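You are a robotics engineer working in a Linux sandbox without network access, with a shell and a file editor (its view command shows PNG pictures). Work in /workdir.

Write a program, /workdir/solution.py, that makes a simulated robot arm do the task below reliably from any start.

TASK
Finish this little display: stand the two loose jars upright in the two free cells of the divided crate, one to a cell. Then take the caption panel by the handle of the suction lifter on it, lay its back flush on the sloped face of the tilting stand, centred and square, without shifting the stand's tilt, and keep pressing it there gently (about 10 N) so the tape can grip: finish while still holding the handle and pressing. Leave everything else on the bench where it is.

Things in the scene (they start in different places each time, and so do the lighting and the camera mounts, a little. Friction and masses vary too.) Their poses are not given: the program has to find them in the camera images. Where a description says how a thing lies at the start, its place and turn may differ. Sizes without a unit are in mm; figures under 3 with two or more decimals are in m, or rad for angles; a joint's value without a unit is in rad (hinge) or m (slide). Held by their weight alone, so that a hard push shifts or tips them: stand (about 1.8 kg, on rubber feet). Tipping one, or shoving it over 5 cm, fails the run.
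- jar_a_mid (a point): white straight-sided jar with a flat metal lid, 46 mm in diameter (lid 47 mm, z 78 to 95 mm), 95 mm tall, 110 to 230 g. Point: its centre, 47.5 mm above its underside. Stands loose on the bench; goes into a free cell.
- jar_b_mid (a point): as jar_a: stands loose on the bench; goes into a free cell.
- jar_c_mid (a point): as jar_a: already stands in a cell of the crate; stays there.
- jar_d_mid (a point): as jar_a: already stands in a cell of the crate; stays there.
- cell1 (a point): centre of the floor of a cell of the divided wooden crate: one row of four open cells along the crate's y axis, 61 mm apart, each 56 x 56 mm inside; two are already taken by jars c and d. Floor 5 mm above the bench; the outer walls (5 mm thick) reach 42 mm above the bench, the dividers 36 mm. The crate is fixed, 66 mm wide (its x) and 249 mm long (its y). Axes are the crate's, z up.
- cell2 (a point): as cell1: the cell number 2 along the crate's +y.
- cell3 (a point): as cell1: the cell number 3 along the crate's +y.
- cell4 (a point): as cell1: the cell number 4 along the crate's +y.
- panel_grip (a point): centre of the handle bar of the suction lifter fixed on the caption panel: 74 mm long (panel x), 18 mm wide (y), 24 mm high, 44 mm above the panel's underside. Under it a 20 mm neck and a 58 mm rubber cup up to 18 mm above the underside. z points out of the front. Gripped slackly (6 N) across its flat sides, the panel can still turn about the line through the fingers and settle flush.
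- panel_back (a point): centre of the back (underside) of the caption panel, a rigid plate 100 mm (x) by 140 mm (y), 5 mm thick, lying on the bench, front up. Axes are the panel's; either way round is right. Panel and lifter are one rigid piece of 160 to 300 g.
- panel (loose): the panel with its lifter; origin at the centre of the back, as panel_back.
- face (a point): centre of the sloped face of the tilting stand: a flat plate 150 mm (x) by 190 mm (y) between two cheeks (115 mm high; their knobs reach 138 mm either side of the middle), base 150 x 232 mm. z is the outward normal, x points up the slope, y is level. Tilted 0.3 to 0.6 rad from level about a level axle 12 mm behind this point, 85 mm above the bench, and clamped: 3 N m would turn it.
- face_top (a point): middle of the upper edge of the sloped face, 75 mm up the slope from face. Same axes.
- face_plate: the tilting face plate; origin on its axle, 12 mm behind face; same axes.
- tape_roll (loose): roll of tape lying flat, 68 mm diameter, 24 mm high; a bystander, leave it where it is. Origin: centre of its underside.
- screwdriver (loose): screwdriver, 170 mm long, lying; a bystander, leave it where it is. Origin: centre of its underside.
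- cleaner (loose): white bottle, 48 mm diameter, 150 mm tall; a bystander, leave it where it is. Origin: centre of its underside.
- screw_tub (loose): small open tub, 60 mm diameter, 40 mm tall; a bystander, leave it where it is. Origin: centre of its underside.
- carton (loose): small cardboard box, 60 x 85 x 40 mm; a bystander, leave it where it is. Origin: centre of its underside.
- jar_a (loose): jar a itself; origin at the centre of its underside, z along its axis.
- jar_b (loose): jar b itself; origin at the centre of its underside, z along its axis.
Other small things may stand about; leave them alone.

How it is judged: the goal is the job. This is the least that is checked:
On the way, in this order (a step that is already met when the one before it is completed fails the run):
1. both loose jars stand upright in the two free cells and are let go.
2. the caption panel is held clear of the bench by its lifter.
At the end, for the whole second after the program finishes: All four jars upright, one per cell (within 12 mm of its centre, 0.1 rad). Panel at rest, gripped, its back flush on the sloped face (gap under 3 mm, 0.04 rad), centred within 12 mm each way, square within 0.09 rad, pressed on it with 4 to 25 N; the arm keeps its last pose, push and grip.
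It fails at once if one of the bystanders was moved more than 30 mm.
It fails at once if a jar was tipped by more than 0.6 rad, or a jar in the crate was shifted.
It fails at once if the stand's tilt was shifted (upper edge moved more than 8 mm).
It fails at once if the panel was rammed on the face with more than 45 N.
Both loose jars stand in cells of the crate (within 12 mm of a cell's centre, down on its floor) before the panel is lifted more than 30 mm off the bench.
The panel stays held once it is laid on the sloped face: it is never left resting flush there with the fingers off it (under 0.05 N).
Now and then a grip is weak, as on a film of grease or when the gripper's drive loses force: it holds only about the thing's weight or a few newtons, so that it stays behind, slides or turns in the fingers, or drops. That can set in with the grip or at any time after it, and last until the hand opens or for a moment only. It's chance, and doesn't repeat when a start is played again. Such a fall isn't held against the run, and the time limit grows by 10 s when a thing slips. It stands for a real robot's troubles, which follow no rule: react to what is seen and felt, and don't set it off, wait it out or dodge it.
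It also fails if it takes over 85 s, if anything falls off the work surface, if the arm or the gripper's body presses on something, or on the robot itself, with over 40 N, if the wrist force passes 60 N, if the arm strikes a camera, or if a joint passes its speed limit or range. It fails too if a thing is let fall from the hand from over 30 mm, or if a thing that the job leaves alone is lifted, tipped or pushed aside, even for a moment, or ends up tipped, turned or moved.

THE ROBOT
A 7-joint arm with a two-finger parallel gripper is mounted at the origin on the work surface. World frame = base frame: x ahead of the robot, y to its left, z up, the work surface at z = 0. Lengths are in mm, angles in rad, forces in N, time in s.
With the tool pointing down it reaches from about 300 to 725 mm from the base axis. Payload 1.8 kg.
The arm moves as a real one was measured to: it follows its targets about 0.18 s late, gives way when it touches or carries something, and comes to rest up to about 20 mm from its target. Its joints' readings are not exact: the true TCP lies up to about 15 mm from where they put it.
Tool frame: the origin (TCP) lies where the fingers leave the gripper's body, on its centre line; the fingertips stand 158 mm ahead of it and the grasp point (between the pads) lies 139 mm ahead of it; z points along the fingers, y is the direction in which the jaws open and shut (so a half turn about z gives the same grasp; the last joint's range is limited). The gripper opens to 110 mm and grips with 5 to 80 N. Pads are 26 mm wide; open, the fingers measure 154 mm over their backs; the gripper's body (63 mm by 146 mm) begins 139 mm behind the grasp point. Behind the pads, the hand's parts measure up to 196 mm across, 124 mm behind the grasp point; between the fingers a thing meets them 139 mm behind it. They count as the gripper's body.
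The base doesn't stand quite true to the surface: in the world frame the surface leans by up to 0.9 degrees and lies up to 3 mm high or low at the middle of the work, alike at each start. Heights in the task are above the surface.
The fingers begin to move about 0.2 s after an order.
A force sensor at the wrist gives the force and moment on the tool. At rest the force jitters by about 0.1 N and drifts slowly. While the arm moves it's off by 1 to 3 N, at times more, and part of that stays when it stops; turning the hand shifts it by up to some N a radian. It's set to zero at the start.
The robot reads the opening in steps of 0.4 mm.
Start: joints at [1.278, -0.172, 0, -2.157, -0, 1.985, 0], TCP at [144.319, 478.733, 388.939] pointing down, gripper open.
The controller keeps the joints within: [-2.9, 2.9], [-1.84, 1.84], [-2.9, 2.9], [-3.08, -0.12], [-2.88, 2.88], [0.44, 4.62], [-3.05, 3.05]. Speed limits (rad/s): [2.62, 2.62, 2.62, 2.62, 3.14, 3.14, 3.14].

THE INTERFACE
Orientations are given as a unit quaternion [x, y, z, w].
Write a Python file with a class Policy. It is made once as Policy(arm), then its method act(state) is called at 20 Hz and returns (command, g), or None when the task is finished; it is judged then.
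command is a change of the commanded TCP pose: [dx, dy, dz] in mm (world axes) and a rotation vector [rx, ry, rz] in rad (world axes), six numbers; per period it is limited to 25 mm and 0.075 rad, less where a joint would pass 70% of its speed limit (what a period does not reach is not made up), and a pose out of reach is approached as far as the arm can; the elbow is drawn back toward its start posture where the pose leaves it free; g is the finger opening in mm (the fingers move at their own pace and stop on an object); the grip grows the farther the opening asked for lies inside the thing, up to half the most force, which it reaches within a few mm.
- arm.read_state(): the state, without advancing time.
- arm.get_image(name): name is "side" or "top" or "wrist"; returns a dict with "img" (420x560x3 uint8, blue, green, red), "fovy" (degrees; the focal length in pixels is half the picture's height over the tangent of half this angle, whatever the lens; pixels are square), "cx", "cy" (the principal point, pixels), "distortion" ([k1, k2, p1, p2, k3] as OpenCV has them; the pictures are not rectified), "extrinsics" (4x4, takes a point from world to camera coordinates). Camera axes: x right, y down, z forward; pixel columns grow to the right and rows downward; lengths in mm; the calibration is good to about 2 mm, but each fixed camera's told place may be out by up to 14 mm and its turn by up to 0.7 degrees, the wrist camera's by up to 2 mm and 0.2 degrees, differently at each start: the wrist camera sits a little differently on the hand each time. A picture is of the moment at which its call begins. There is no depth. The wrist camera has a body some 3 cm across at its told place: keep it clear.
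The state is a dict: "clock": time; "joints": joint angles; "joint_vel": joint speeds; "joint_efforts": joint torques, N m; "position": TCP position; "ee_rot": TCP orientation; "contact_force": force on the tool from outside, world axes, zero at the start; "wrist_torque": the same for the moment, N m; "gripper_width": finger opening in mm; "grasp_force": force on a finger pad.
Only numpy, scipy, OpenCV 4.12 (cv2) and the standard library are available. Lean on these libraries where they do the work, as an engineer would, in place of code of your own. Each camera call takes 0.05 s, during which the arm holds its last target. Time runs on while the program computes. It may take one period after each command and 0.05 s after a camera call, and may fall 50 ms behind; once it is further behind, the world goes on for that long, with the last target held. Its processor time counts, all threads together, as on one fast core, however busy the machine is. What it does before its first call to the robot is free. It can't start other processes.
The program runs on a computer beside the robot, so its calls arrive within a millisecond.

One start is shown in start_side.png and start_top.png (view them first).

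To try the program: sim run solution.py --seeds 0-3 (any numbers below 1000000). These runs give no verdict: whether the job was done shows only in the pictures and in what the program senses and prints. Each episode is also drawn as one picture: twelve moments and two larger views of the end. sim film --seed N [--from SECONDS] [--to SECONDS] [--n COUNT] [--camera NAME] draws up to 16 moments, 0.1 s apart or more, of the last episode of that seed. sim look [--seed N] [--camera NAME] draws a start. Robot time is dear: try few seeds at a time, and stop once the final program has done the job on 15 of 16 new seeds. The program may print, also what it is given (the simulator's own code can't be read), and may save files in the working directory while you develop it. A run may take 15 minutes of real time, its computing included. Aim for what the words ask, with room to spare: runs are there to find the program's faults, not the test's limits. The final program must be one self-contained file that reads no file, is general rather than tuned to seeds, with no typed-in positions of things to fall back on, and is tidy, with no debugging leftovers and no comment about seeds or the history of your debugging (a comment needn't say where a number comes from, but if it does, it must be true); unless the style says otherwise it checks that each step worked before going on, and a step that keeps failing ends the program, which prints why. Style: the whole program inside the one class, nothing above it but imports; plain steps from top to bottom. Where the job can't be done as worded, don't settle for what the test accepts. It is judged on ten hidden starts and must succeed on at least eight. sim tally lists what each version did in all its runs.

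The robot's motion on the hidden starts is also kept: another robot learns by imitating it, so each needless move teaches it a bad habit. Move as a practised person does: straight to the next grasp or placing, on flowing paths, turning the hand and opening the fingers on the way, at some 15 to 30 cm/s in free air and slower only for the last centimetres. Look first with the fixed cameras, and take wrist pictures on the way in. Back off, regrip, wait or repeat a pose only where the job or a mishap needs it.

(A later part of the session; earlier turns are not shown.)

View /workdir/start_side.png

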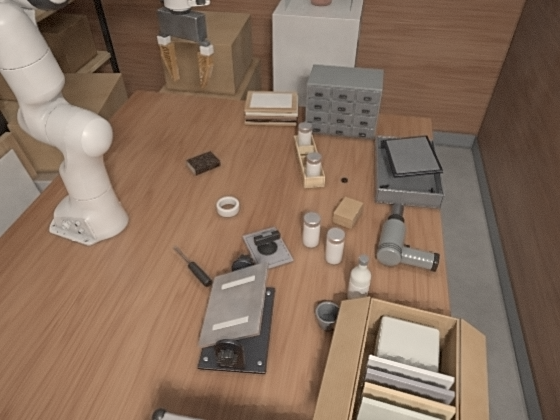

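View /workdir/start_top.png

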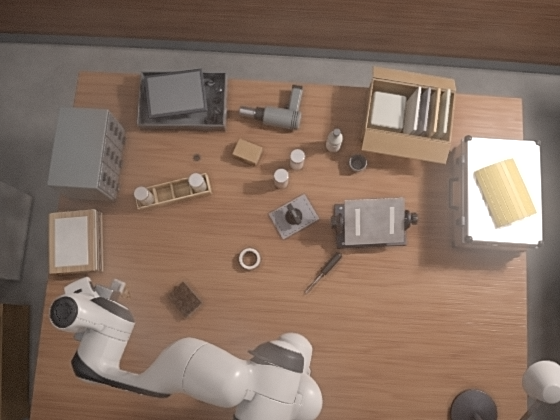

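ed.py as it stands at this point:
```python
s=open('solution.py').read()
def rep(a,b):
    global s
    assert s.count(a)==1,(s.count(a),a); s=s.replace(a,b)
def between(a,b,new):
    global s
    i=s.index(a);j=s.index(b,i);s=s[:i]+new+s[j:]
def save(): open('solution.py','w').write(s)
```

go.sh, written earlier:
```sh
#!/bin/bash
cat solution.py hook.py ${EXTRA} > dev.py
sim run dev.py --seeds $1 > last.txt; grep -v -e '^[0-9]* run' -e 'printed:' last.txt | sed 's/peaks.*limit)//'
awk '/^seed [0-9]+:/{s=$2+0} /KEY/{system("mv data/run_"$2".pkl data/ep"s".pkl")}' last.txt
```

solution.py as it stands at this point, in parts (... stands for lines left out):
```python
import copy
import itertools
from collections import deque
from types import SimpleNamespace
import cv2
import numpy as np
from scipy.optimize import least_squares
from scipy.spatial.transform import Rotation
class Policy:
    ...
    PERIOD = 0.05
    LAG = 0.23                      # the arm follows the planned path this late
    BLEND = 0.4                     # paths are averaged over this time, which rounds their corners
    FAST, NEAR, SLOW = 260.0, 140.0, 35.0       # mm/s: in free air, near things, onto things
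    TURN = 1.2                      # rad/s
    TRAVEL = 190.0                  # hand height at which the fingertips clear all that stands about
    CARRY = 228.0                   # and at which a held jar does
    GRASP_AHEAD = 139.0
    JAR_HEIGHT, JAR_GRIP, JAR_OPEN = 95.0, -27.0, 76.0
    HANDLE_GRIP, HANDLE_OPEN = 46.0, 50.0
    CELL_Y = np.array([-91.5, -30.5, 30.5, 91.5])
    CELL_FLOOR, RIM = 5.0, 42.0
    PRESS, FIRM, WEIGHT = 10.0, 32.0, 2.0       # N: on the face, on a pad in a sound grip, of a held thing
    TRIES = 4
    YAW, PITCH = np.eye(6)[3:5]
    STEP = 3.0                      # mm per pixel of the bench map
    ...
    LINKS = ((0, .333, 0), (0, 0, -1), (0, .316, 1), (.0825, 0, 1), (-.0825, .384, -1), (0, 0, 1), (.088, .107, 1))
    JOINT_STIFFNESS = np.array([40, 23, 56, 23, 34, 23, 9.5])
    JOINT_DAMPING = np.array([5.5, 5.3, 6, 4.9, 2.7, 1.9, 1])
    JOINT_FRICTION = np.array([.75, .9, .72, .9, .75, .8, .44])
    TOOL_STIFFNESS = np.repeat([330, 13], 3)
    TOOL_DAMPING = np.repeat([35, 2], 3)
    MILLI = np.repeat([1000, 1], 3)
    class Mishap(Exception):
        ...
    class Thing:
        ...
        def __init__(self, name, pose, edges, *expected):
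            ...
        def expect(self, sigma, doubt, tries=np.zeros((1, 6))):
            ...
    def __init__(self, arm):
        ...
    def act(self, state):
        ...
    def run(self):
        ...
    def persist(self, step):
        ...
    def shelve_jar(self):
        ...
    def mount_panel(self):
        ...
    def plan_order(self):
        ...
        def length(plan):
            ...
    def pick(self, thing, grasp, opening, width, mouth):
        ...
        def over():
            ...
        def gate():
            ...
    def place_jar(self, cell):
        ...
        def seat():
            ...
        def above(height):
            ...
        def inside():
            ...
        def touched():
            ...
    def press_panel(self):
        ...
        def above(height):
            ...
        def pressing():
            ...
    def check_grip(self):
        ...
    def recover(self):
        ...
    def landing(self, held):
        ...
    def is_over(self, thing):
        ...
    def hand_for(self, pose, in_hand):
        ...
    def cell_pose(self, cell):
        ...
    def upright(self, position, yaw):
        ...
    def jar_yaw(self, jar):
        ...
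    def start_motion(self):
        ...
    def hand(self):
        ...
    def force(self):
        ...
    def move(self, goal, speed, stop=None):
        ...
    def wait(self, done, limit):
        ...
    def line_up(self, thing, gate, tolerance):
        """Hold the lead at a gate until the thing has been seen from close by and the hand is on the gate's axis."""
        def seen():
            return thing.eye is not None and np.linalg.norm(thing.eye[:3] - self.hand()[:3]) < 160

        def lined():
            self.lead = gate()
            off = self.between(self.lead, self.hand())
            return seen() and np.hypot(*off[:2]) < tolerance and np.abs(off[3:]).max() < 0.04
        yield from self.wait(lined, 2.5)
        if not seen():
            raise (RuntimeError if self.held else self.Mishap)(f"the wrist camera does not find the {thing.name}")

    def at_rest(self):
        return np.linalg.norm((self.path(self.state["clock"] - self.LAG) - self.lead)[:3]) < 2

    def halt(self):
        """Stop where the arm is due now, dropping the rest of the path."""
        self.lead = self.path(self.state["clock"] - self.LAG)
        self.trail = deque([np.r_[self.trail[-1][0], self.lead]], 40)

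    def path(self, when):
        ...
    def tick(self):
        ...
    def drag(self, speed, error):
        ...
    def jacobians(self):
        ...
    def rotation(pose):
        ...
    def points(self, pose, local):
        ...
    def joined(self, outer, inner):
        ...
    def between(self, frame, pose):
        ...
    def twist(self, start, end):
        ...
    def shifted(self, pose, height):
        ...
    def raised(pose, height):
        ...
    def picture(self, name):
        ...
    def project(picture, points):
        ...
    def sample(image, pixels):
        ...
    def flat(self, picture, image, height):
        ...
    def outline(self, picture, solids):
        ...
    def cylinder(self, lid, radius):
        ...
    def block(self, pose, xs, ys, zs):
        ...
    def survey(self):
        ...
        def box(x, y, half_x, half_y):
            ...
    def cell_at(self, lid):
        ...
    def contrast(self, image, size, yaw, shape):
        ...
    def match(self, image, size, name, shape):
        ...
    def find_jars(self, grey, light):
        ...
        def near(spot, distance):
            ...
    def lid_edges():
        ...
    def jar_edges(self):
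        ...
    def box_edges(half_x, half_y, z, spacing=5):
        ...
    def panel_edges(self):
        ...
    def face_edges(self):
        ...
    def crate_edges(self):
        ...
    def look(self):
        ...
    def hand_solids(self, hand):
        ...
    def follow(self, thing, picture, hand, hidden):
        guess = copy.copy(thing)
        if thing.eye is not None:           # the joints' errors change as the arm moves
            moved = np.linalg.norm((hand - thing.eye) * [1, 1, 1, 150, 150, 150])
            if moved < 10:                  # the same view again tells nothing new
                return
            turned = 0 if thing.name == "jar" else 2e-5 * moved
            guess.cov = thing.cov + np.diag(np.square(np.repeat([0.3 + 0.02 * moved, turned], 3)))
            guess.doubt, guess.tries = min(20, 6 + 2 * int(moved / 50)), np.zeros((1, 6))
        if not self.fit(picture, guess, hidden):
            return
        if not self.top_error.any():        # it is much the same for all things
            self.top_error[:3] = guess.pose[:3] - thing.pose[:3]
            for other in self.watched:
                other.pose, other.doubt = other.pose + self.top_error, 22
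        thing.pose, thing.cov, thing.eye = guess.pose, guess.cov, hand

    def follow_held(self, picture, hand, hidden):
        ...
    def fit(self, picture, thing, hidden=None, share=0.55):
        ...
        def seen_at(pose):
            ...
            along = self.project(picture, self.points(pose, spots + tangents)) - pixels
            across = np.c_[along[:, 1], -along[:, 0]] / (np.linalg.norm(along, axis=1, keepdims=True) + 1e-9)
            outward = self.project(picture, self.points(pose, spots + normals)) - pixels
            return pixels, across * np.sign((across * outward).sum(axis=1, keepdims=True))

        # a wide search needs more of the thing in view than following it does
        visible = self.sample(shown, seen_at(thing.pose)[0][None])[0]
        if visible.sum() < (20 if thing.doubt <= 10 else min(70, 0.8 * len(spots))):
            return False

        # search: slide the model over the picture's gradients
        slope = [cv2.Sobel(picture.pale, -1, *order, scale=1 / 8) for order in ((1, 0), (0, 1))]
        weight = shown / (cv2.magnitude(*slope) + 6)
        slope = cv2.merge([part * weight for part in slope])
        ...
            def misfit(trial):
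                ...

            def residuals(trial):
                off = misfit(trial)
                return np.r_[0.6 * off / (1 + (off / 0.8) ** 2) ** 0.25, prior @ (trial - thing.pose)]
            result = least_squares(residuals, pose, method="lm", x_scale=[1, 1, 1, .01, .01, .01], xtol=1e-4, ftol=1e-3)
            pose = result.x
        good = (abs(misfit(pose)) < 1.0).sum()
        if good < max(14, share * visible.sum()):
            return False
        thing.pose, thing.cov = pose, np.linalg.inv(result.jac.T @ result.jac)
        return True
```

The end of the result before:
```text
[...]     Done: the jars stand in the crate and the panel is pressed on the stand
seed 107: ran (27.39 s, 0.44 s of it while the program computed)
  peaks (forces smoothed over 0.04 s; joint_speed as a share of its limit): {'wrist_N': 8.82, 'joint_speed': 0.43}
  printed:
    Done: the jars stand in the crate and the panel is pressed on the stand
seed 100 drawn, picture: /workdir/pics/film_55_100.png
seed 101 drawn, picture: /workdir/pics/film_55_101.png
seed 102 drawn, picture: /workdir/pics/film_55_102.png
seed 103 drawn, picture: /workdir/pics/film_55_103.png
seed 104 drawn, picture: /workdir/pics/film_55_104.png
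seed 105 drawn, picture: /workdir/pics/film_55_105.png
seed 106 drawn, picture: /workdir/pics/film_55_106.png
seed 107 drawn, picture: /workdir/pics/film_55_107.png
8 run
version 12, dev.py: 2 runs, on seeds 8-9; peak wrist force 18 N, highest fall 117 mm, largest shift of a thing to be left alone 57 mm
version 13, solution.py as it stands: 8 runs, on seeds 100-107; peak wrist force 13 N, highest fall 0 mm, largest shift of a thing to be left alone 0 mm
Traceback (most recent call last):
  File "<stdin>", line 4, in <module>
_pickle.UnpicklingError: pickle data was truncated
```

```bash
cd /workdir && ./go.sh 100; cat show.py; python3 show.py 100 n | head -80
```

View /workdir/pics/film_55_100.png

```text
seed 100: ran (12.75 s, 0.35 s of it while the program computed)
  : {'wrist_N': 3.27, 'joint_speed': 0.34}
    Stopped: the wrist camera does not find the crate
    KEY 124 min grip (40, 5.5)
seed 100 drawn, picture: /workdir/pics/film_56_100.png
import pickle,sys,numpy as np,cv2
np.set_printoptions(precision=1,suppress=True,linewidth=220)
from ld import load;L=load(sys.argv[1]);mode=sys.argv[2]
t0,t1=(float(sys.argv[3]),float(sys.argv[4])) if len(sys.argv)>3 else (0,99)
M=np.array([1,1,1,1000,1000,1000])
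f=lambda v,p=1:' '.join('%*.*f'%(6 if p else 5,p,x) for x in v)
if 'l' in mode:
  for r in L['log'][::1 if 'L' in mode else 2]:
    s=r['st']
    if t0<=s['clock']<=t1:print('%.2f'%s['clock'],f(r['hand']*M,0),'|',f(((r['hand']-r['due'])*M)[:3]),f(((r['hand']-r['due'])*M)[3:],0),'|',f(s['contact_force']),'| %d %.1f %.1f'%(r['g'],s['gripper_width'],s['grasp_force']),*r['at'][-3:-1])
if 'n' in mode:
  for n in L['notes']:
    t=L['pics'][n['i']][0]
    if t0<=t<=t1 and n['q']:print('%.2f'%t,'%-6s'%n['name'],'H' if n['held'] else ' ','ok' if n['ok'] else 'NO',f(n['pose']*M),'%d/%d'%n['q'],'d%d'%n['doubt'])
if 'p' in mode:
  ims=[]
  idx=[i for i,p in enumerate(L['pics']) if t0<=p[0]<=t1 and p[1]=='wrist']
  if len(idx)>16: idx=[idx[int(k)] for k in np.linspace(0,len(idx)-1,16)]
  for i in idx:
    im=L['pics'][i][2]['img'].copy()
    for n in L['notes']:
      if n['i']==i:
        hid=np.unpackbits(n['hid']).reshape(420,560) if n['hid'] is not None else np.zeros((420,560),np.uint8)
        cv2.drawContours(im,cv2.findContours(hid,0,1)[0],-1,(255,100,0),1)
        for u in n['uv']:
          x,y=np.rint(u).astype(int)
          if 0<=x<560 and 0<=y<420 and not hid[y,x]:cv2.circle(im,(x,y),1,(0,255,0) if n['ok'] else (0,0,255),-1)
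    cv2.putText(im,'%.2f'%L['pics'][i][0],(35,20),0,.7,(255,255,255),2);ims.append(im[:400,30:530])
  while len(ims)%4:ims.append(ims[0]*0)
  cv2.imwrite('pics/a.png',np.vstack([np.hstack(ims[r*4:r*4+4]) for r in range(len(ims)//4)]))
```

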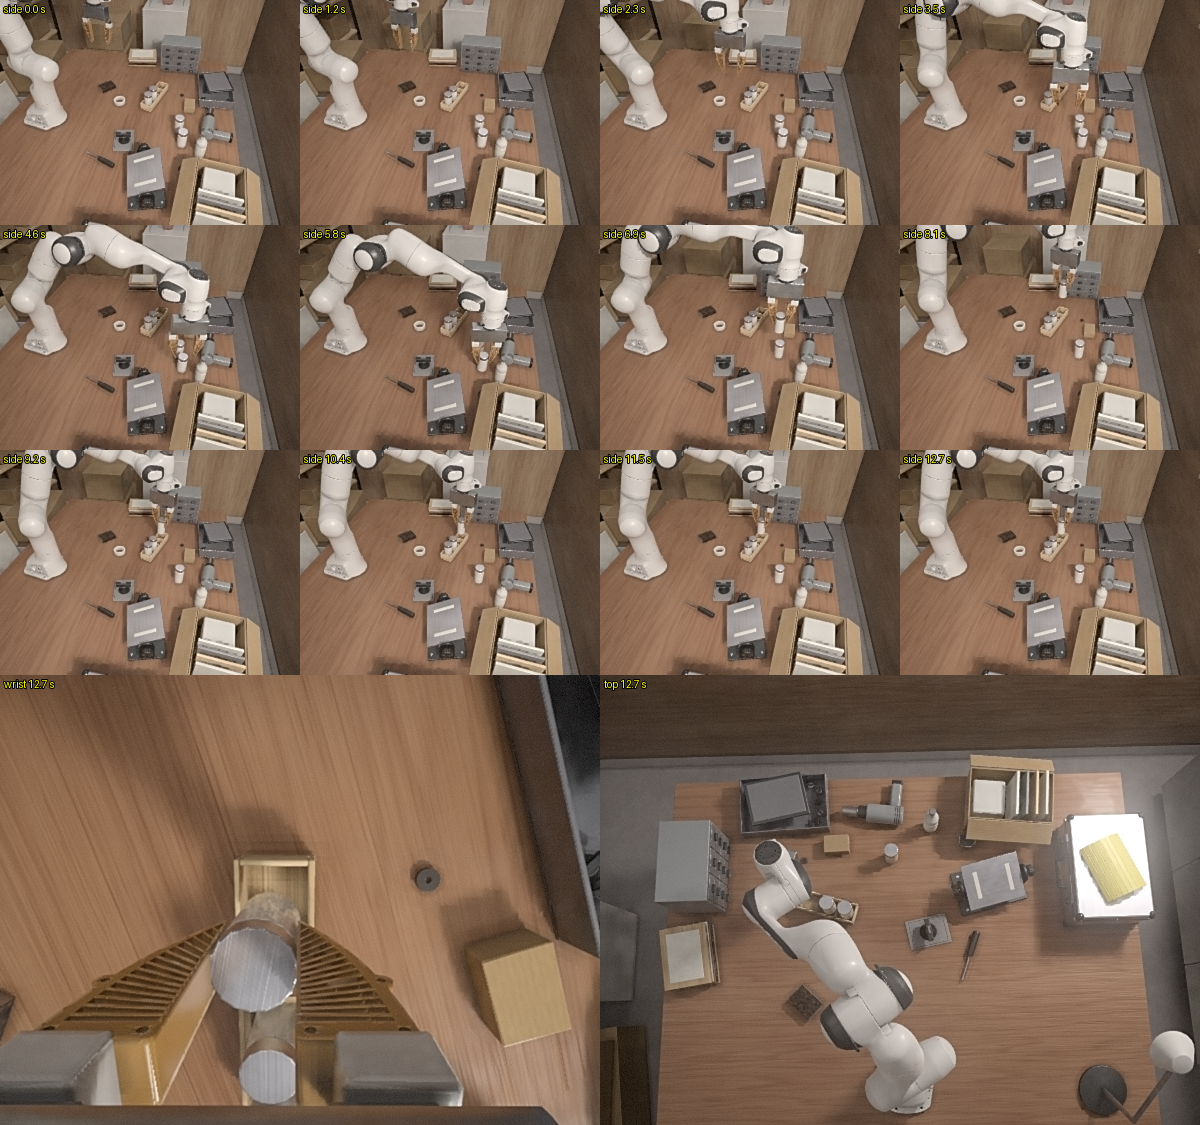

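```bash
cd /workdir && sed -i 's#^cat solution.py hook.py ${EXTRA} > dev.py#cat solution.py hook.py ${EXTRA} | sed "s/^        if good < max/        thing.q = good, visible.sum()\\n\&/" > dev.py#' go.sh; cat go.sh; cat ld.py; python3 - <<'EOF'
import numpy as np
np.set_printoptions(precision=2,suppress=True,linewidth=200)
from ld import load
L=load('100')
for n in L['notes']:
    if n['name']=='crate':
        hid=np.unpackbits(n['hid']).reshape(420,560) if n['hid'] is not None else np.zeros((420,560),np.uint8)
        u=np.rint(n['uv']).astype(int); ins=(u[:,0]>=0)&(u[:,0]<560)&(u[:,1]>=0)&(u[:,1]<420)
        print('%.2f'%L['pics'][n['i']][0],n['ok'],n['doubt'],n['pose'],(hid[u[ins,1],u[ins,0]]==0).sum())
EOF
python3 show.py 100 p 6.5 10.5
```

View /workdir/pics/a.png

```text
#!/bin/bash
cat solution.py hook.py ${EXTRA} | sed "s/^        if good < max/        thing.q = good, visible.sum()\n&/" > dev.py
sim run dev.py --seeds $1 > last.txt; grep -v -e '^[0-9]* run' -e 'printed:' last.txt | sed 's/peaks.*limit)//'
awk '/^seed [0-9]+:/{s=$2+0} /KEY/{system("mv data/run_"$2".pkl data/ep"s".pkl")}' last.txt
import pickle,cv2
def load(s):
    L=pickle.load(open(f'data/ep{s}.pkl','rb'))
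    for p in L['pics']:p[2]['img']=cv2.imdecode(p[2]['img'],1)
    return L
0.00 True 6 [513.14 250.92  -0.    -0.31  -0.    -0.  ] 216
7.05 False 22 [530.5  258.34   6.14  -0.31  -0.    -0.  ] 44
7.35 False 22 [530.5  258.34   6.14  -0.31  -0.    -0.  ] 92
7.65 False 22 [530.5  258.34   6.14  -0.31  -0.    -0.  ] 152
7.95 False 22 [530.5  258.34   6.14  -0.31  -0.    -0.  ] 120
8.25 False 22 [530.5  258.34   6.14  -0.31  -0.    -0.  ] 89
8.55 False 22 [530.5  258.34   6.14  -0.31  -0.    -0.  ] 59
8.85 False 22 [530.5  258.34   6.14  -0.31  -0.    -0.  ] 60
9.15 False 22 [530.5  258.34   6.14  -0.31  -0.    -0.  ] 57
9.45 False 22 [530.5  258.34   6.14  -0.31  -0.    -0.  ] 57
9.75 False 22 [530.5  258.34   6.14  -0.31  -0.    -0.  ] 57
10.05 False 22 [530.5  258.34   6.14  -0.31  -0.    -0.  ] 57
10.35 False 22 [530.5  258.34   6.14  -0.31  -0.    -0.  ] 58
10.65 False 22 [530.5  258.34   6.14  -0.31  -0.    -0.  ] 59
10.95 False 22 [530.5  258.34   6.14  -0.31  -0.    -0.  ] 57
11.25 False 22 [530.5  258.34   6.14  -0.31  -0.    -0.  ] 57
```

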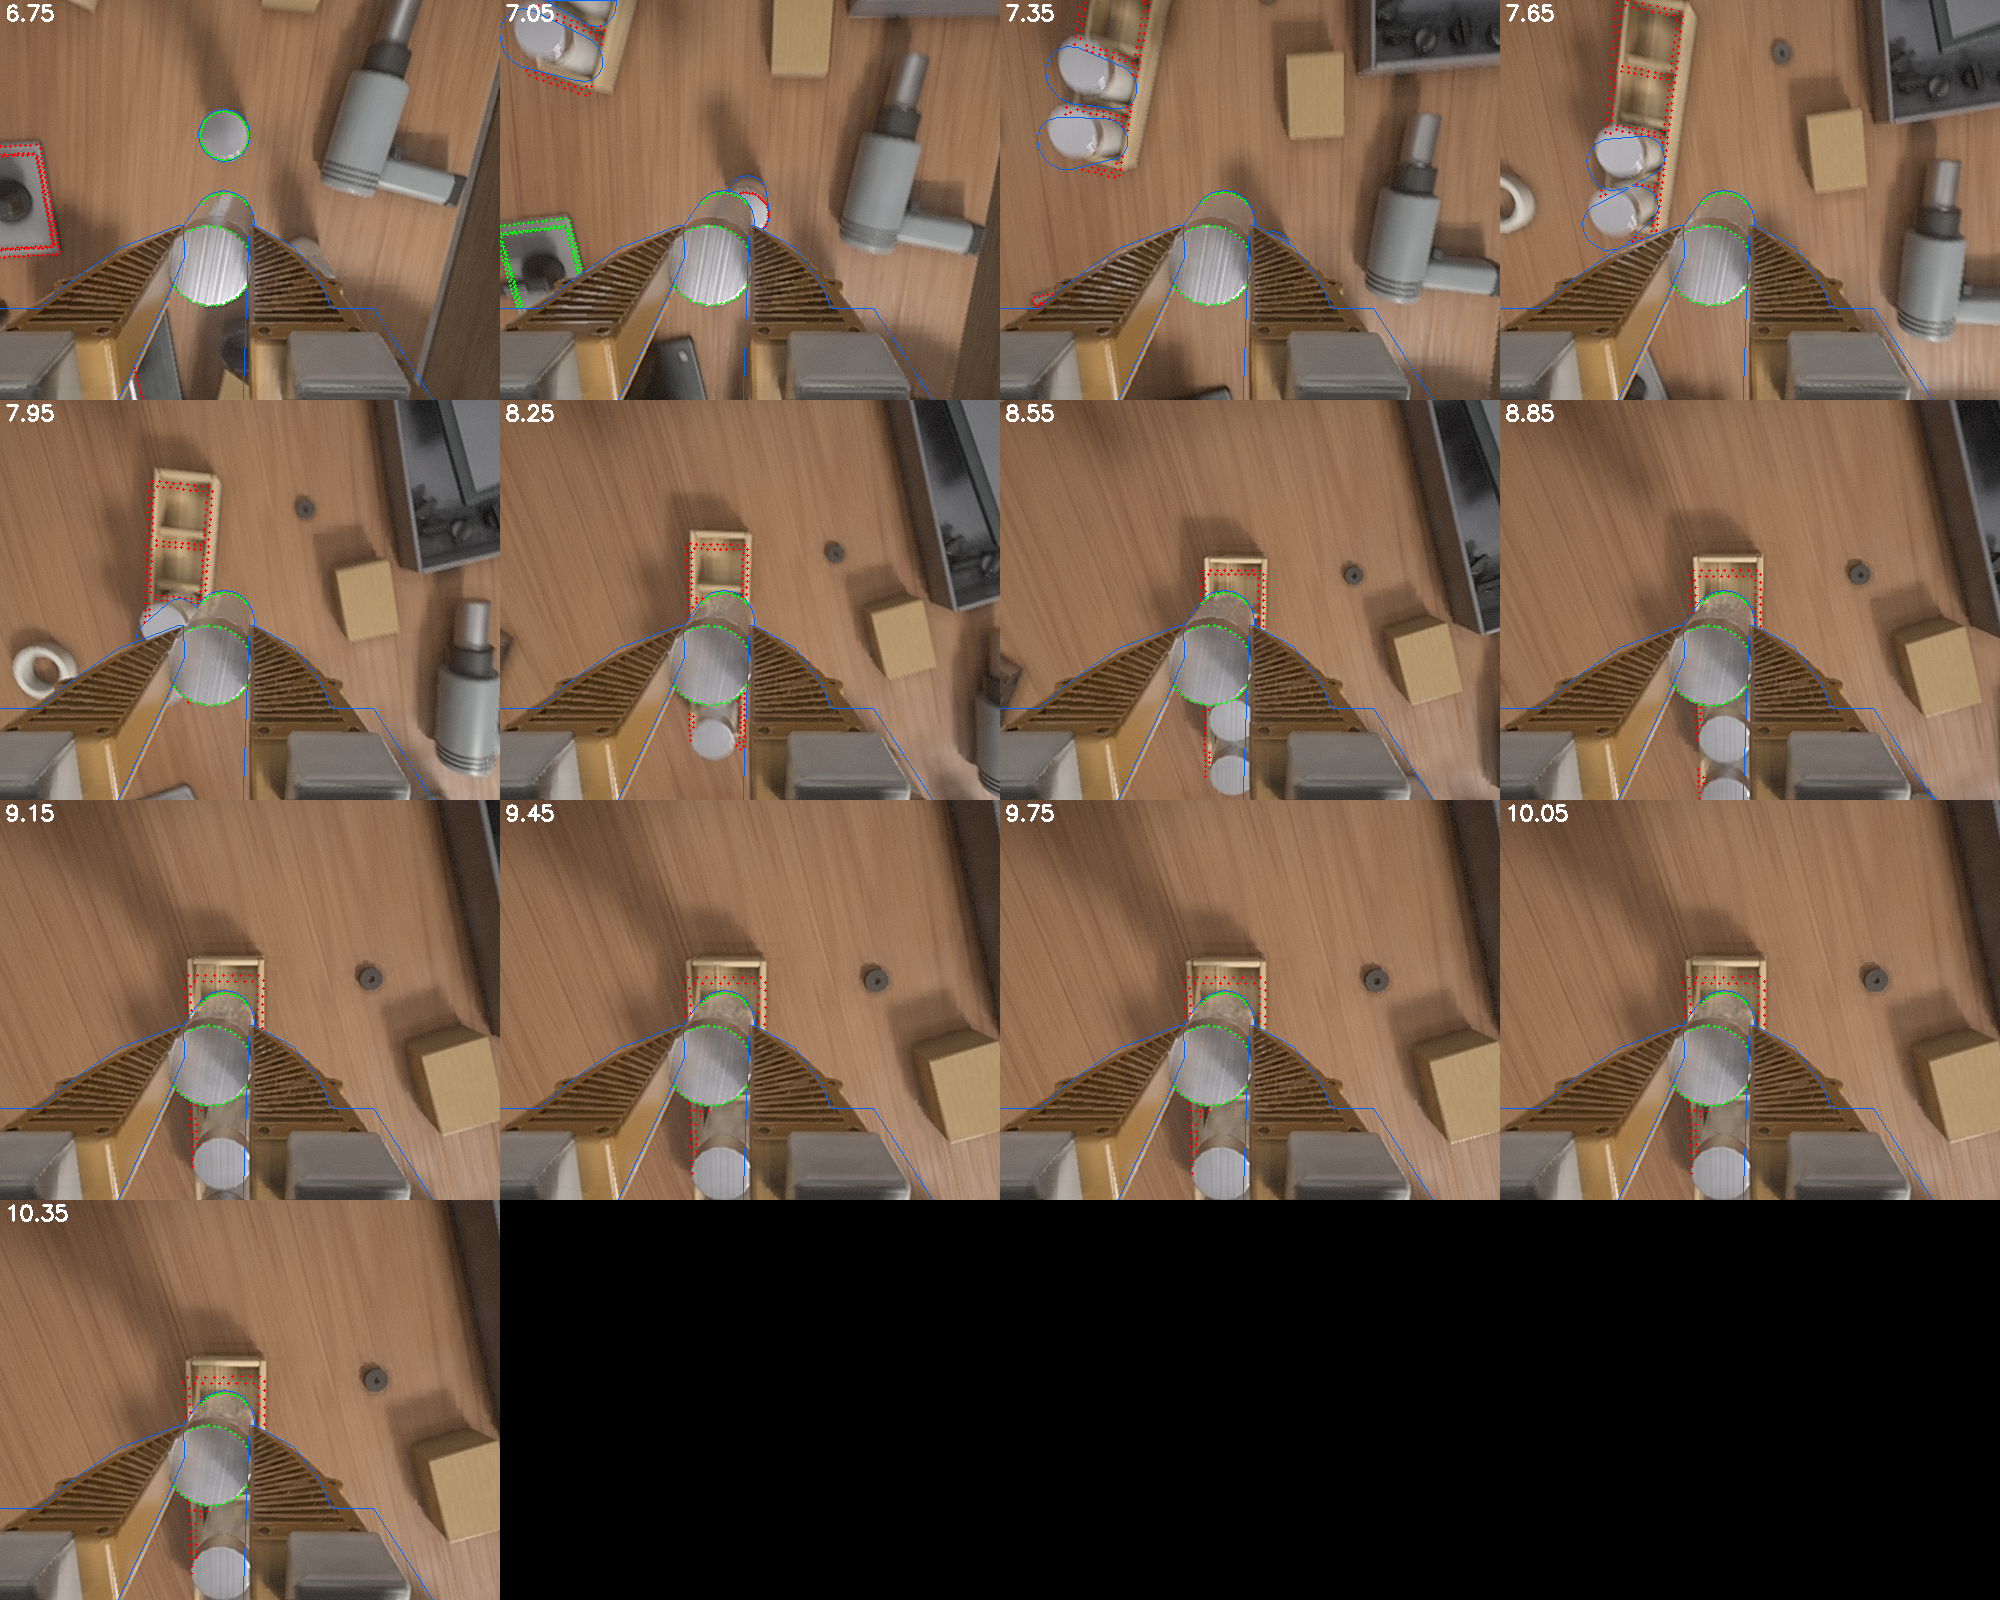

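```bash
cd /workdir && ls data/ep*.pkl | tr '\n' ' '; cat > replay.py <<'EOF'
import sys,numpy as np,cv2,re,importlib
np.set_printoptions(precision=2,suppress=True,linewidth=200)
from ld import load
def make(path='solution.py'):
    src=open(path).read().replace("        if good < max","        thing.q = good, visible.sum(), use.sum(), pose\n        if good < max")
    ns={}; exec(src,ns); return ns['Policy']
def picture(P,L,n):
    class A:
        def get_image(_,nm): return L['pics'][n['i']][2]
    P.arm=A(); p=P.picture('wrist'); p.view=n['view']; return p
def redo(P,L,n,edges,**k):
    th=P.Thing(n['name'],n['before'],edges,[1]*6,n['doubt']); th.cov=n['cov']; th.q=None
    for a,b in k.items(): setattr(th,a,b)
    hid=np.unpackbits(n['hid']).reshape(420,560) if n['hid'] is not None else None
    return P.fit(picture(P,L,n),th,hid),th
if __name__=='__main__':
  P=make(sys.argv[1])(None)
  for s in sys.argv[2:]:
    try:L=load(s)
    except Exception as e: continue
    ns=[n for n in L['notes'] if n['name']=='crate' and n['hid'] is not None]
    okk=[n for n in ns if n['ok']]
    t1=max(L['pics'][n['i']][0] for n in ns)
    print('seed',s,'first ok',okk[0]['pose'][:3] if okk else None)
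    out=[]
    for n in ns:
        if L['pics'][n['i']][0]>10.5:break
        ok,th=redo(P,L,n,P.crate_edges())
        if th.q: out.append('%.1f:d%d %s%.2f(%d)'%(L['pics'][n['i']][0],n['doubt'],'' if ok else 'X',th.q[0]/th.q[1],th.q[1])+(str(np.round(th.q[3][:3]-n['before'][:3]).astype(int)) if n['doubt']>20 else ''))
    print('   ',' '.join(out))
EOF
python3 replay.py solution.py 100 $(seq 3 21)
```

```text
data/ep0.pkl data/ep1.pkl data/ep10.pkl data/ep100.pkl data/ep11.pkl data/ep12.pkl data/ep13.pkl data/ep14.pkl data/ep15.pkl data/ep16.pkl data/ep17.pkl data/ep18.pkl data/ep19.pkl data/ep2.pkl data/ep20.pkl data/ep21.pkl data/ep3.pkl data/ep4.pkl data/ep5.pkl data/ep6.pkl data/ep7.pkl data/ep8.pkl data/ep9.pkl seed 100 first ok None
    7.7:d22 X0.49(134)[  5  10 -12] 8.0:d22 X0.52(124)[  5  12 -10]
seed 3 first ok [ 488.37 -257.78    5.8 ]
    
seed 4 first ok [512.47 394.68  -3.03]
    2.4:d22 0.84(115)[  4   0 -12] 2.6:d8 0.88(111) 3.0:d8 0.86(106) 3.2:d8 0.80(79) 6.7:d8 0.87(103) 7.0:d8 0.85(116) 7.2:d8 0.85(126) 7.5:d8 0.91(102) 7.8:d6 0.99(90) 8.2:d6 0.96(84) 8.4:d6 0.90(80) 8.8:d6 0.88(91) 9.1:d6 0.91(93) 9.3:d6 0.80(90)
seed 5 first ok [ 531.65 -313.34    6.22]
    6.0:d22 0.95(87)[-2 -9  2] 6.3:d8 0.99(98) 6.6:d8 0.82(132) 6.9:d8 0.93(128) 7.2:d6 0.94(127) 7.5:d6 0.91(116) 7.8:d6 0.88(108) 8.1:d6 0.89(98) 8.4:d6 0.92(90) 9.3:d6 0.83(103) 9.6:d8 0.86(115) 9.9:d8 0.90(105) 10.2:d8 0.71(52)
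seed 6 first ok [506.28 315.84  -5.16]
    2.9:d22 X0.46(68)[14 -3  8] 7.6:d22 0.85(111)[ 10   3 -12] 7.9:d8 0.76(120) 8.2:d8 0.70(112) 8.5:d8 0.82(72) 8.8:d8 0.89(55) 9.1:d6 0.87(61) 9.4:d6 0.77(60) 9.7:d6 0.79(52) 10.0:d6 0.83(46) 10.3:d6 0.83(35)
seed 7 first ok [ 440.08 -348.6     5.64]
    6.2:d22 0.88(78)[-10  -6   0] 6.5:d8 0.90(114) 6.8:d8 0.88(134) 7.1:d8 0.95(95) 7.4:d6 0.95(83) 7.7:d6 0.90(81) 8.0:d6 0.92(91) 8.3:d6 0.90(93) 8.6:d6 0.91(92) 8.9:d6 0.89(94) 9.9:d6 0.85(128) 10.2:d8 0.84(110) 10.5:d8 0.85(121)
seed 8 first ok [511.04 233.46   1.5 ]
    2.3:d22 0.96(90)[ 5 -3 -6] 2.6:d8 0.94(80) 2.9:d8 0.98(58) 3.2:d8 0.89(28) 6.6:d8 0.63(30) 6.9:d8 0.94(85) 7.2:d8 0.90(116) 7.5:d8 0.97(126) 7.8:d6 0.99(108) 8.1:d6 1.00(110) 8.4:d6 0.91(105) 8.7:d6 0.95(100) 8.9:d6 0.91(100) 9.8:d6 0.94(103) 10.4:d6 0.88(102)
seed 9 first ok [ 552.91 -297.37    9.51]
    6.7:d22 0.82(106)[-4 -8  1] 7.0:d8 0.90(106) 7.3:d8 0.81(90) 7.6:d8 0.88(77) 7.9:d6 0.95(73) 8.2:d6 0.95(76) 8.5:d6 0.96(69) 8.8:d6 0.97(70) 9.8:d6 0.97(68) 10.4:d6 0.95(64)
seed 10 first ok [558.59 266.11  -1.85]
    2.6:d22 0.88(129)[ 7  0 -9] 2.9:d8 0.84(95) 3.2:d8 0.86(64) 7.3:d8 0.91(74) 7.6:d8 0.93(114) 7.9:d8 0.93(125) 8.2:d8 0.93(94) 8.5:d6 0.92(87) 8.8:d6 0.92(84) 9.1:d6 0.85(86) 9.4:d6 0.85(93) 9.7:d6 0.90(92) 10.0:d6 0.86(93)
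seed 11 first ok [560.72 242.66  -2.9 ]
    3.0:d22 0.60(161)[ 5  2 -6] 3.2:d6 0.74(141) 3.5:d6 0.66(148) 3.9:d6 0.85(153) 4.2:d6 0.85(150) 5.0:d8 0.78(135) 5.5:d6 0.77(151) 5.8:d8 0.85(157) 6.2:d8 0.67(156) 6.5:d8 0.56(103) 6.8:d8 0.95(83) 7.0:d6 0.96(82) 7.3:d6 0.94(81) 7.7:d6 0.89(87) 8.0:d6 0.80(89) 8.2:d6 0.67(91) 9.4:d6 0.75(124) 9.7:d8 0.77(133) 10.0:d8 X0.43(105) 10.3:d10 0.61(98)
seed 12 first ok [ 405.18 -303.3     5.97]
    6.4:d22 0.99(103)[-2 -9 -2] 6.7:d8 0.96(109) 7.0:d8 0.91(127) 7.3:d8 0.86(132) 7.6:d6 0.91(126) 7.9:d6 0.90(119) 8.2:d6 0.87(108) 8.5:d6 0.84(101) 8.8:d6 0.86(94) 10.0:d6 0.83(103) 10.3:d8 0.76(111)
seed 13 first ok [ 506.03 -401.5     7.14]
    6.8:d22 0.90(82)[-8 -6  0] 7.1:d8 0.90(127) 7.4:d6 0.95(123) 7.7:d6 0.96(116) 8.0:d6 0.92(107) 8.3:d6 0.82(101) 8.6:d6 0.87(92) 8.9:d6 0.90(86) 10.0:d6 0.93(103) 10.3:d8 0.95(103)
seed 14 first ok [ 513.89 -323.23    7.02]
    6.5:d22 0.96(113)[-7 -2  2] 6.8:d8 0.93(130) 7.1:d8 0.92(140) 7.4:d8 0.91(112) 7.7:d6 0.97(86) 8.0:d6 0.96(89) 8.3:d6 0.90(80) 8.6:d6 0.91(93) 8.9:d6 0.87(92) 9.2:d6 0.79(91) 10.3:d6 0.84(123)
seed 15 first ok [465.83 270.87  -2.41]
    3.2:d22 X0.50(120)[ 7  0 -8] 6.3:d22 X0.52(129)[ 2  0 -9] 6.6:d22 0.58(111)[ 2  0 -8] 6.9:d8 0.65(82) 7.2:d8 0.89(85) 7.5:d6 0.95(86) 7.8:d6 0.93(82) 8.1:d6 0.83(87) 9.0:d6 0.77(91) 9.3:d6 0.74(92) 9.6:d6 0.77(91)
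seed 16 first ok [ 433.62 -245.22    5.91]
    6.2:d22 1.00(98)[-5 -4  1] 6.5:d8 0.92(119) 6.8:d8 0.94(127) 7.1:d8 0.92(129) 7.4:d8 0.95(118) 7.7:d6 0.99(112) 8.0:d6 1.00(111) 8.3:d6 0.99(105) 8.6:d6 0.93(101) 8.9:d6 0.93(96) 10.0:d6 0.88(122) 10.3:d8 0.87(115)
seed 17 first ok [515.65 393.98  -1.48]
    7.5:d22 0.89(96)[  9   0 -11] 7.8:d8 0.90(111) 8.1:d6 0.94(102) 8.4:d6 0.89(93) 8.7:d6 0.86(84) 9.0:d6 0.84(75) 9.3:d6 0.79(70) 9.6:d6 0.73(66)
seed 18 first ok [ 573.8  -341.86   12.67]
    6.5:d22 0.87(83)[ -6 -10   1] 6.8:d8 0.91(103) 7.1:d8 0.71(133) 7.4:d8 0.77(127) 7.7:d6 0.88(111) 8.0:d6 0.87(115) 8.3:d6 0.85(107) 8.6:d6 0.81(106) 8.9:d6 0.82(98) 9.2:d6 0.80(97) 10.2:d6 0.84(123) 10.5:d8 0.77(119)
seed 19 first ok [ 486.79 -380.62    7.14]
    6.9:d22 0.79(84)[-16  -9  -1] 7.2:d8 0.83(132) 7.5:d8 0.71(125) 7.8:d8 0.71(82) 8.1:d6 0.70(37) 8.4:d6 0.58(43) 8.7:d6 0.72(40) 9.0:d6 0.56(41) 9.3:d6 0.70(44) 9.6:d6 0.66(41)
seed 20 first ok [ 514.87 -383.17    6.07]
    6.5:d22 0.94(82)[-11  -5   1] 6.8:d8 0.92(134) 7.1:d8 0.91(99) 7.4:d8 0.87(82) 7.7:d8 0.96(73) 8.0:d6 0.93(58) 8.3:d6 0.90(61) 8.6:d6 0.86(36) 8.9:d6 0.89(36) 9.2:d6 0.73(30) 9.5:d6 0.79(28)
seed 21 first ok [520.71 353.54  -4.88]
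    8.0:d22 0.99(111)[ 5  1 -5] 8.3:d8 0.93(124) 8.6:d8 0.99(83) 8.9:d8 1.00(45) 9.2:d6 0.91(45) 9.5:d6 0.71(48) 9.8:d6 0.56(48) 10.1:d6 0.60(48) 10.4:d6 X0.53(51)
```

```bash
cd /workdir && cat > v.py <<'EOF'
from replay import *
src=open('solution.py').read().replace("        if good < max","        thing.q = good, visible.sum(), use.sum(), pose; thing.d=(seen_at(pose)[0],visible,use,abs(misfit(pose)))\n        if good < max")
ns={};exec(src,ns);P=ns['Policy'](None)
ims=[]
for s,ts in (('100',(7.65,7.95)),('15',(6.3,)),('21',(10.4,))):
  L=load(s)
  for t in ts:
    n=min([n for n in L['notes'] if n['name']=='crate'],key=lambda n:abs(L['pics'][n['i']][0]-t))
    ok,th=redo(P,L,n,P.crate_edges()); uv,vis,use,m=th.d
    c=uv[vis].mean(0); K=3; M=np.array([[K,0,225-K*c[0]],[0,K,375-K*c[1]]])
    a=cv2.warpAffine(L['pics'][n['i']][2]['img'],M,(450,750)); b=cv2.cvtColor(cv2.warpAffine(np.clip(picture(P,L,n).pale*1.5+30,0,255).astype(np.uint8),M,(450,750)),8)
    g=np.zeros(len(uv),bool); g[np.where(use)[0][m<1]]=1
    for u,v,us,gg in zip(uv,vis,use,g):
        if v: cv2.circle(b,tuple(np.rint(M@np.r_[u,1]).astype(int)),2,(0,255,0) if gg else (0,200,255) if us else (0,0,255),-1)
    ims.append(np.vstack([a,b]))
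cv2.imwrite('pics/a.png',np.hstack(ims))
EOF
python3 v.py
```

View /workdir/pics/a.png

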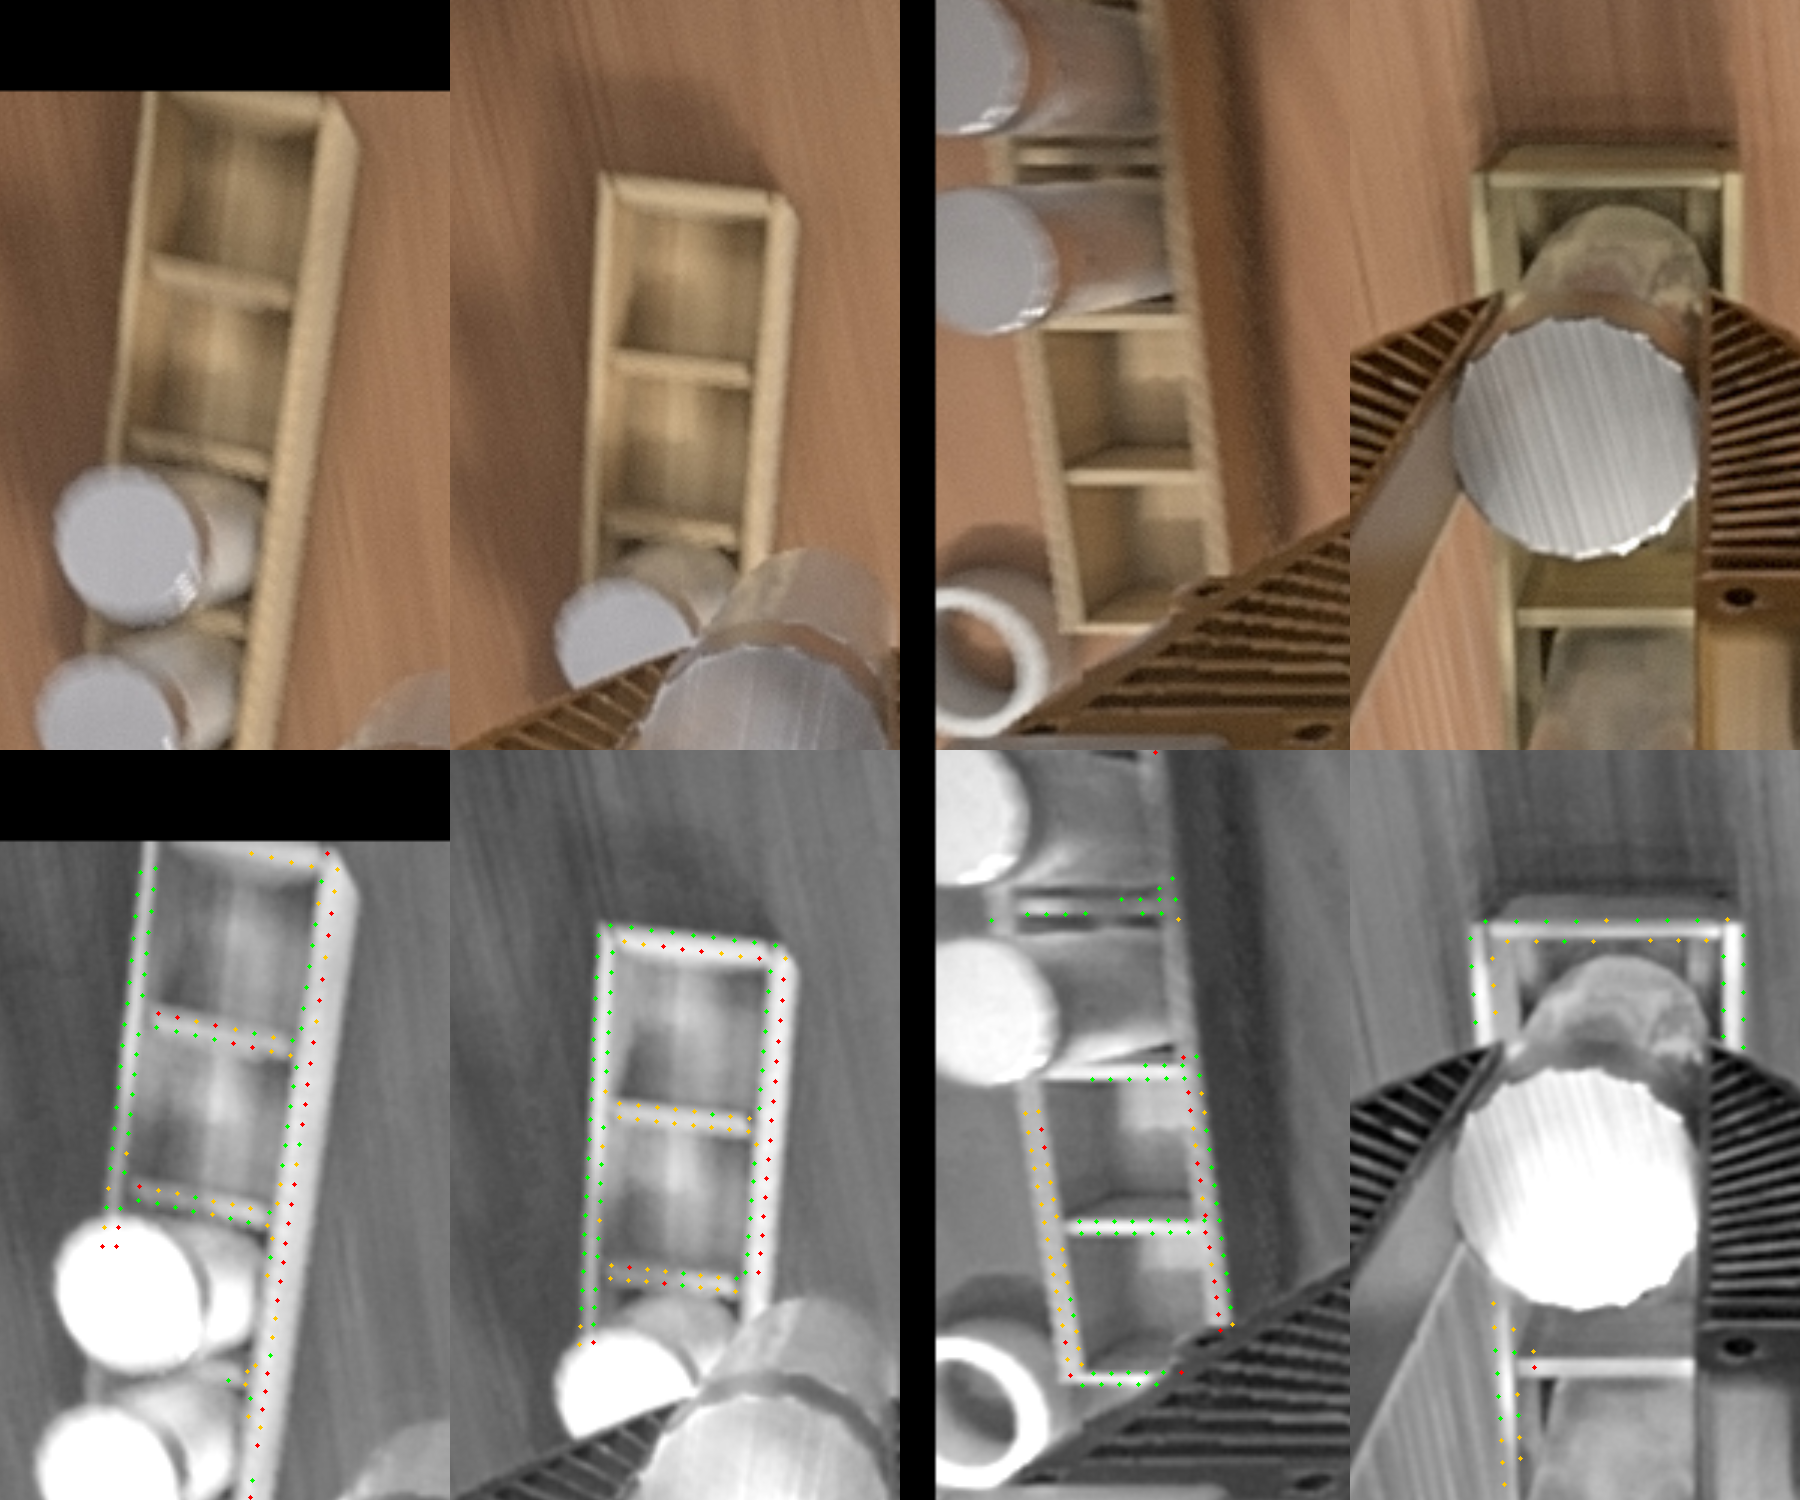

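```bash
cd /workdir && cat > th.py <<'EOF'
from replay import *
import pickle
from multiprocessing import Pool
src=open('solution.py').read().replace("        if good < max","        thing.q = good, visible.sum(), use.sum(), pose\n        if good < max").replace("min(70, 0.8","min(25, 0.8")
ns={};exec(src,ns);P=ns['Policy'](None)
def one(s):
    L=load(s); rng=np.random.default_rng(s); R=[]
    for n in L['notes']:
        if n['name'] in('crate','stand') and n['hid'] is not None and n['ok']:
            for k in range(2):
                d=rng.normal(0,1,6)*[8,8,6,.01,.002,.008]
                ok,th=redo(P,L,n,P.crate_edges() if n['name']=='crate' else P.face_edges(),pose=n['pose']+d,doubt=22,cov=np.diag(np.square([10,10,8,.03,.005 if n['name']=='crate' else .05,.02])))
                if th.q:
                    hid=np.unpackbits(n['hid']).reshape(420,560); u=n['uv']; ii=np.rint(u).astype(int); m=(ii[:,0]>=0)&(ii[:,0]<560)&(ii[:,1]>=0)&(ii[:,1]<420); m[m]=hid[ii[m,1],ii[m,0]]==0
                    e=np.linalg.norm(P.project(picture(P,L,n),P.points(th.q[3],th.edges[:,:3]))-u,axis=1)[m]
                    R.append((n['name']=='crate',th.q[0]/th.q[1],th.q[1],np.median(e),np.linalg.norm((th.q[3]-n['pose'])[:2])))
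    return R
R=np.array(sum(Pool(8).map(one,range(4,22)),[]))
for c in (1,0):
  print('crate' if c else 'stand')
  for v0,v1 in ((20,40),(40,55),(55,70),(70,999)):
    for s0,s1 in((0,.3),(.3,.4),(.4,.45),(.45,.55),(.55,.7),(.7,1.1)):
        r=R[(R[:,0]==c)&(R[:,2]>=v0)&(R[:,2]<v1)&(R[:,1]>=s0)&(R[:,1]<s1)]
        if len(r):print(v0,v1,s0,s1,'n',len(r),'wrong(>3px)',(r[:,3]>3).sum(),'xy>6',(r[:,4]>6).sum())
EOF
OMP_NUM_THREADS=1 python3 th.py
```

```text
crate
20 40 0.45 0.55 n 1 wrong(>3px) 0 xy>6 0
20 40 0.55 0.7 n 11 wrong(>3px) 2 xy>6 2
20 40 0.7 1.1 n 61 wrong(>3px) 2 xy>6 0
40 55 0.3 0.4 n 1 wrong(>3px) 1 xy>6 1
40 55 0.4 0.45 n 1 wrong(>3px) 1 xy>6 1
40 55 0.55 0.7 n 9 wrong(>3px) 3 xy>6 3
40 55 0.7 1.1 n 86 wrong(>3px) 1 xy>6 0
55 70 0 0.3 n 1 wrong(>3px) 1 xy>6 1
55 70 0.45 0.55 n 1 wrong(>3px) 1 xy>6 0
55 70 0.55 0.7 n 6 wrong(>3px) 2 xy>6 1
55 70 0.7 1.1 n 110 wrong(>3px) 6 xy>6 3
70 999 0.3 0.4 n 1 wrong(>3px) 1 xy>6 1
70 999 0.45 0.55 n 2 wrong(>3px) 1 xy>6 0
70 999 0.55 0.7 n 33 wrong(>3px) 6 xy>6 2
70 999 0.7 1.1 n 640 wrong(>3px) 10 xy>6 5
stand
20 40 0.55 0.7 n 7 wrong(>3px) 3 xy>6 2
20 40 0.7 1.1 n 14 wrong(>3px) 5 xy>6 1
40 55 0.4 0.45 n 1 wrong(>3px) 0 xy>6 1
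40 55 0.45 0.55 n 1 wrong(>3px) 0 xy>6 0
40 55 0.55 0.7 n 5 wrong(>3px) 2 xy>6 1
40 55 0.7 1.1 n 15 wrong(>3px) 2 xy>6 0
55 70 0 0.3 n 2 wrong(>3px) 2 xy>6 2
55 70 0.55 0.7 n 3 wrong(>3px) 0 xy>6 1
55 70 0.7 1.1 n 25 wrong(>3px) 0 xy>6 0
70 999 0.3 0.4 n 3 wrong(>3px) 3 xy>6 2
70 999 0.4 0.45 n 1 wrong(>3px) 1 xy>6 0
70 999 0.45 0.55 n 6 wrong(>3px) 3 xy>6 2
70 999 0.55 0.7 n 25 wrong(>3px) 9 xy>6 2
70 999 0.7 1.1 n 317 wrong(>3px) 40 xy>6 18
```

```bash
cd /workdir && cat > e2.py <<'EOF'
from ed import *
rep('''        yield from self.wait(lined, 2.5)
        if not seen():
''','''        yield from self.wait(lined, 2.5)
        if self.held and not seen():        # stand off, so that the held thing hides less of it
            print(f"At {self.state['clock']:.1f} s the {thing.name} is not seen")
            thing.expect([10, 10, 8, .03, .03, .02], 28)
            yield from self.move(self.shifted(gate(), 110), self.FAST)
            yield from self.move(self.joined(gate(), np.array([-60., 0, 110, 0, 0, 0])), self.FAST, seen)
            if (yield from self.wait(seen, 2.0)):
                yield from self.move(lambda: self.shifted(gate(), 110), self.FAST)
                yield from self.move(gate, 0.7 * self.NEAR)
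                yield from self.wait(lined, 2.5)
        if not seen():
''')
rep('''        if not self.fit(picture, guess, hidden):
            return
''','''        # blur and lit walls blot out many of the crate's thin edges
        if not self.fit(picture, guess, hidden, share=0.42 if thing.name == "crate" else 0.55):
            return
''')
save()
EOF
python3 e2.py
cat > m2.py <<'EOF'
from replay import *
P=make()(None)
for s in [100]+list(range(7,22)):
    L=load(s); o=[]
    for nm,ed in (('stand',P.face_edges()),('panel',P.panel_edges()),('jar',P.lid_edges())):
        q=[]
        for n in L['notes']:
            if n['name']==nm and n['hid'] is not None and not n['held']:
                ok,th=redo(P,L,n,ed)
                if th.q:q.append(th.q[0]/th.q[1])
        if q:o.append('%s n%d ok%d med%.2f last%s'%(nm,len(q),(np.array(q)>.55).sum(),np.median(q),np.round(q[-3:],1)))
    print(s,' | '.join(o))
EOF
python3 m2.py
cat > blind.py <<'EOF'

Base2 = Policy
class Policy(Base2):
    def follow(s, thing, *a):
        if thing.name in ('crate','stand') and thing.eye is None and thing.doubt != 28: return
        return super().follow(thing, *a)
EOF
EXTRA=blind.py ./go.sh 100; sim tally | tail -2
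```

```text
100 panel n6 ok4 med0.68 last[0.7 0.5 0.5] | jar n12 ok10 med0.85 last[0.9 0.9 0.6]
7 stand n14 ok13 med0.96 last[1. 1. 1.] | panel n39 ok39 med0.93 last[0.9 0.9 0.9] | jar n16 ok16 med0.98 last[1. 1. 1.]
8 stand n21 ok21 med0.97 last[1. 1. 1.] | panel n46 ok44 med0.95 last[0.9 0.9 0.9] | jar n17 ok17 med0.94 last[0.9 0.8 0.8]
9 stand n17 ok17 med0.76 last[1. 1. 1.] | panel n44 ok42 med0.89 last[0.9 0.9 0.9] | jar n18 ok18 med0.96 last[1.  1.  0.8]
10 stand n16 ok15 med0.80 last[1. 1. 1.] | panel n37 ok37 med0.94 last[0.9 0.9 0.9] | jar n20 ok20 med0.93 last[0.9 0.9 0.9]
11 stand n9 ok7 med0.78 last[0.9 0.9 0.9] | panel n36 ok33 med0.81 last[1.  0.9 0.9] | jar n8 ok8 med0.91 last[0.9 0.9 0.9]
12 stand n18 ok18 med0.87 last[0.9 1.  1. ] | panel n45 ok45 med0.93 last[1.  0.9 0.9] | jar n17 ok17 med0.94 last[0.9 0.8 0.7]
13 stand n11 ok7 med0.95 last[1. 1. 1.] | panel n38 ok38 med0.92 last[1.  0.9 0.9] | jar n22 ok22 med0.97 last[1.  1.  0.9]
14 stand n14 ok14 med0.97 last[1. 1. 1.] | panel n36 ok36 med0.92 last[1.  0.9 0.9] | jar n13 ok13 med0.98 last[1. 1. 1.]
15 stand n16 ok10 med0.62 last[1.  0.9 1. ] | panel n17 ok13 med0.61 last[0.9 0.9 0.9] | jar n11 ok8 med0.77 last[1.  0.8 0.8]
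16 stand n12 ok12 med0.95 last[1. 1. 1.] | panel n46 ok46 med0.94 last[1.  0.9 0.9] | jar n11 ok11 med0.98 last[1.  0.9 0.9]
17 stand n9 ok9 med0.99 last[1.  1.  0.9] | panel n45 ok44 med0.95 last[1.  0.9 0.9] | jar n20 ok20 med0.98 last[1.  0.9 0.9]
18 stand n13 ok12 med0.75 last[0.8 0.8 0.8] | panel n24 ok24 med0.88 last[1.  0.9 0.9] | jar n16 ok15 med0.83 last[0.9 0.9 0.9]
19 stand n8 ok7 med0.93 last[1. 1. 1.] | panel n38 ok31 med0.79 last[0.8 0.9 0.9] | jar n16 ok13 med0.65 last[0.9 1.  0.9]
20 stand n11 ok11 med0.98 last[1. 1. 1.] | panel n41 ok41 med0.92 last[1.  0.9 0.9] | jar n22 ok22 med0.96 last[1.  0.9 0.9]
21 stand n9 ok9 med0.81 last[0.8 0.9 0.9] | panel n29 ok29 med0.95 last[0.9 0.9 0.9] | jar n14 ok14 med0.91 last[0.9 0.9 0.8]
seed 100: ran (38.18 s, 0.53 s of it while the program computed)
  : {'wrist_N': 8.07, 'joint_speed': 0.34}
    At 11.7 s the crate is not seen
    At 33.0 s the stand is not seen
    Done: the jars stand in the crate and the panel is pressed on the stand
    KEY 124 min grip (40, 5.6)
seed 100 drawn, picture: /workdir/pics/film_57_100.png
version 15, dev.py: 1 runs, on seeds 100; peak wrist force 8 N, highest fall 0 mm, largest shift of a thing to be left alone 0 mm
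The program as it stands hasn't run.
```

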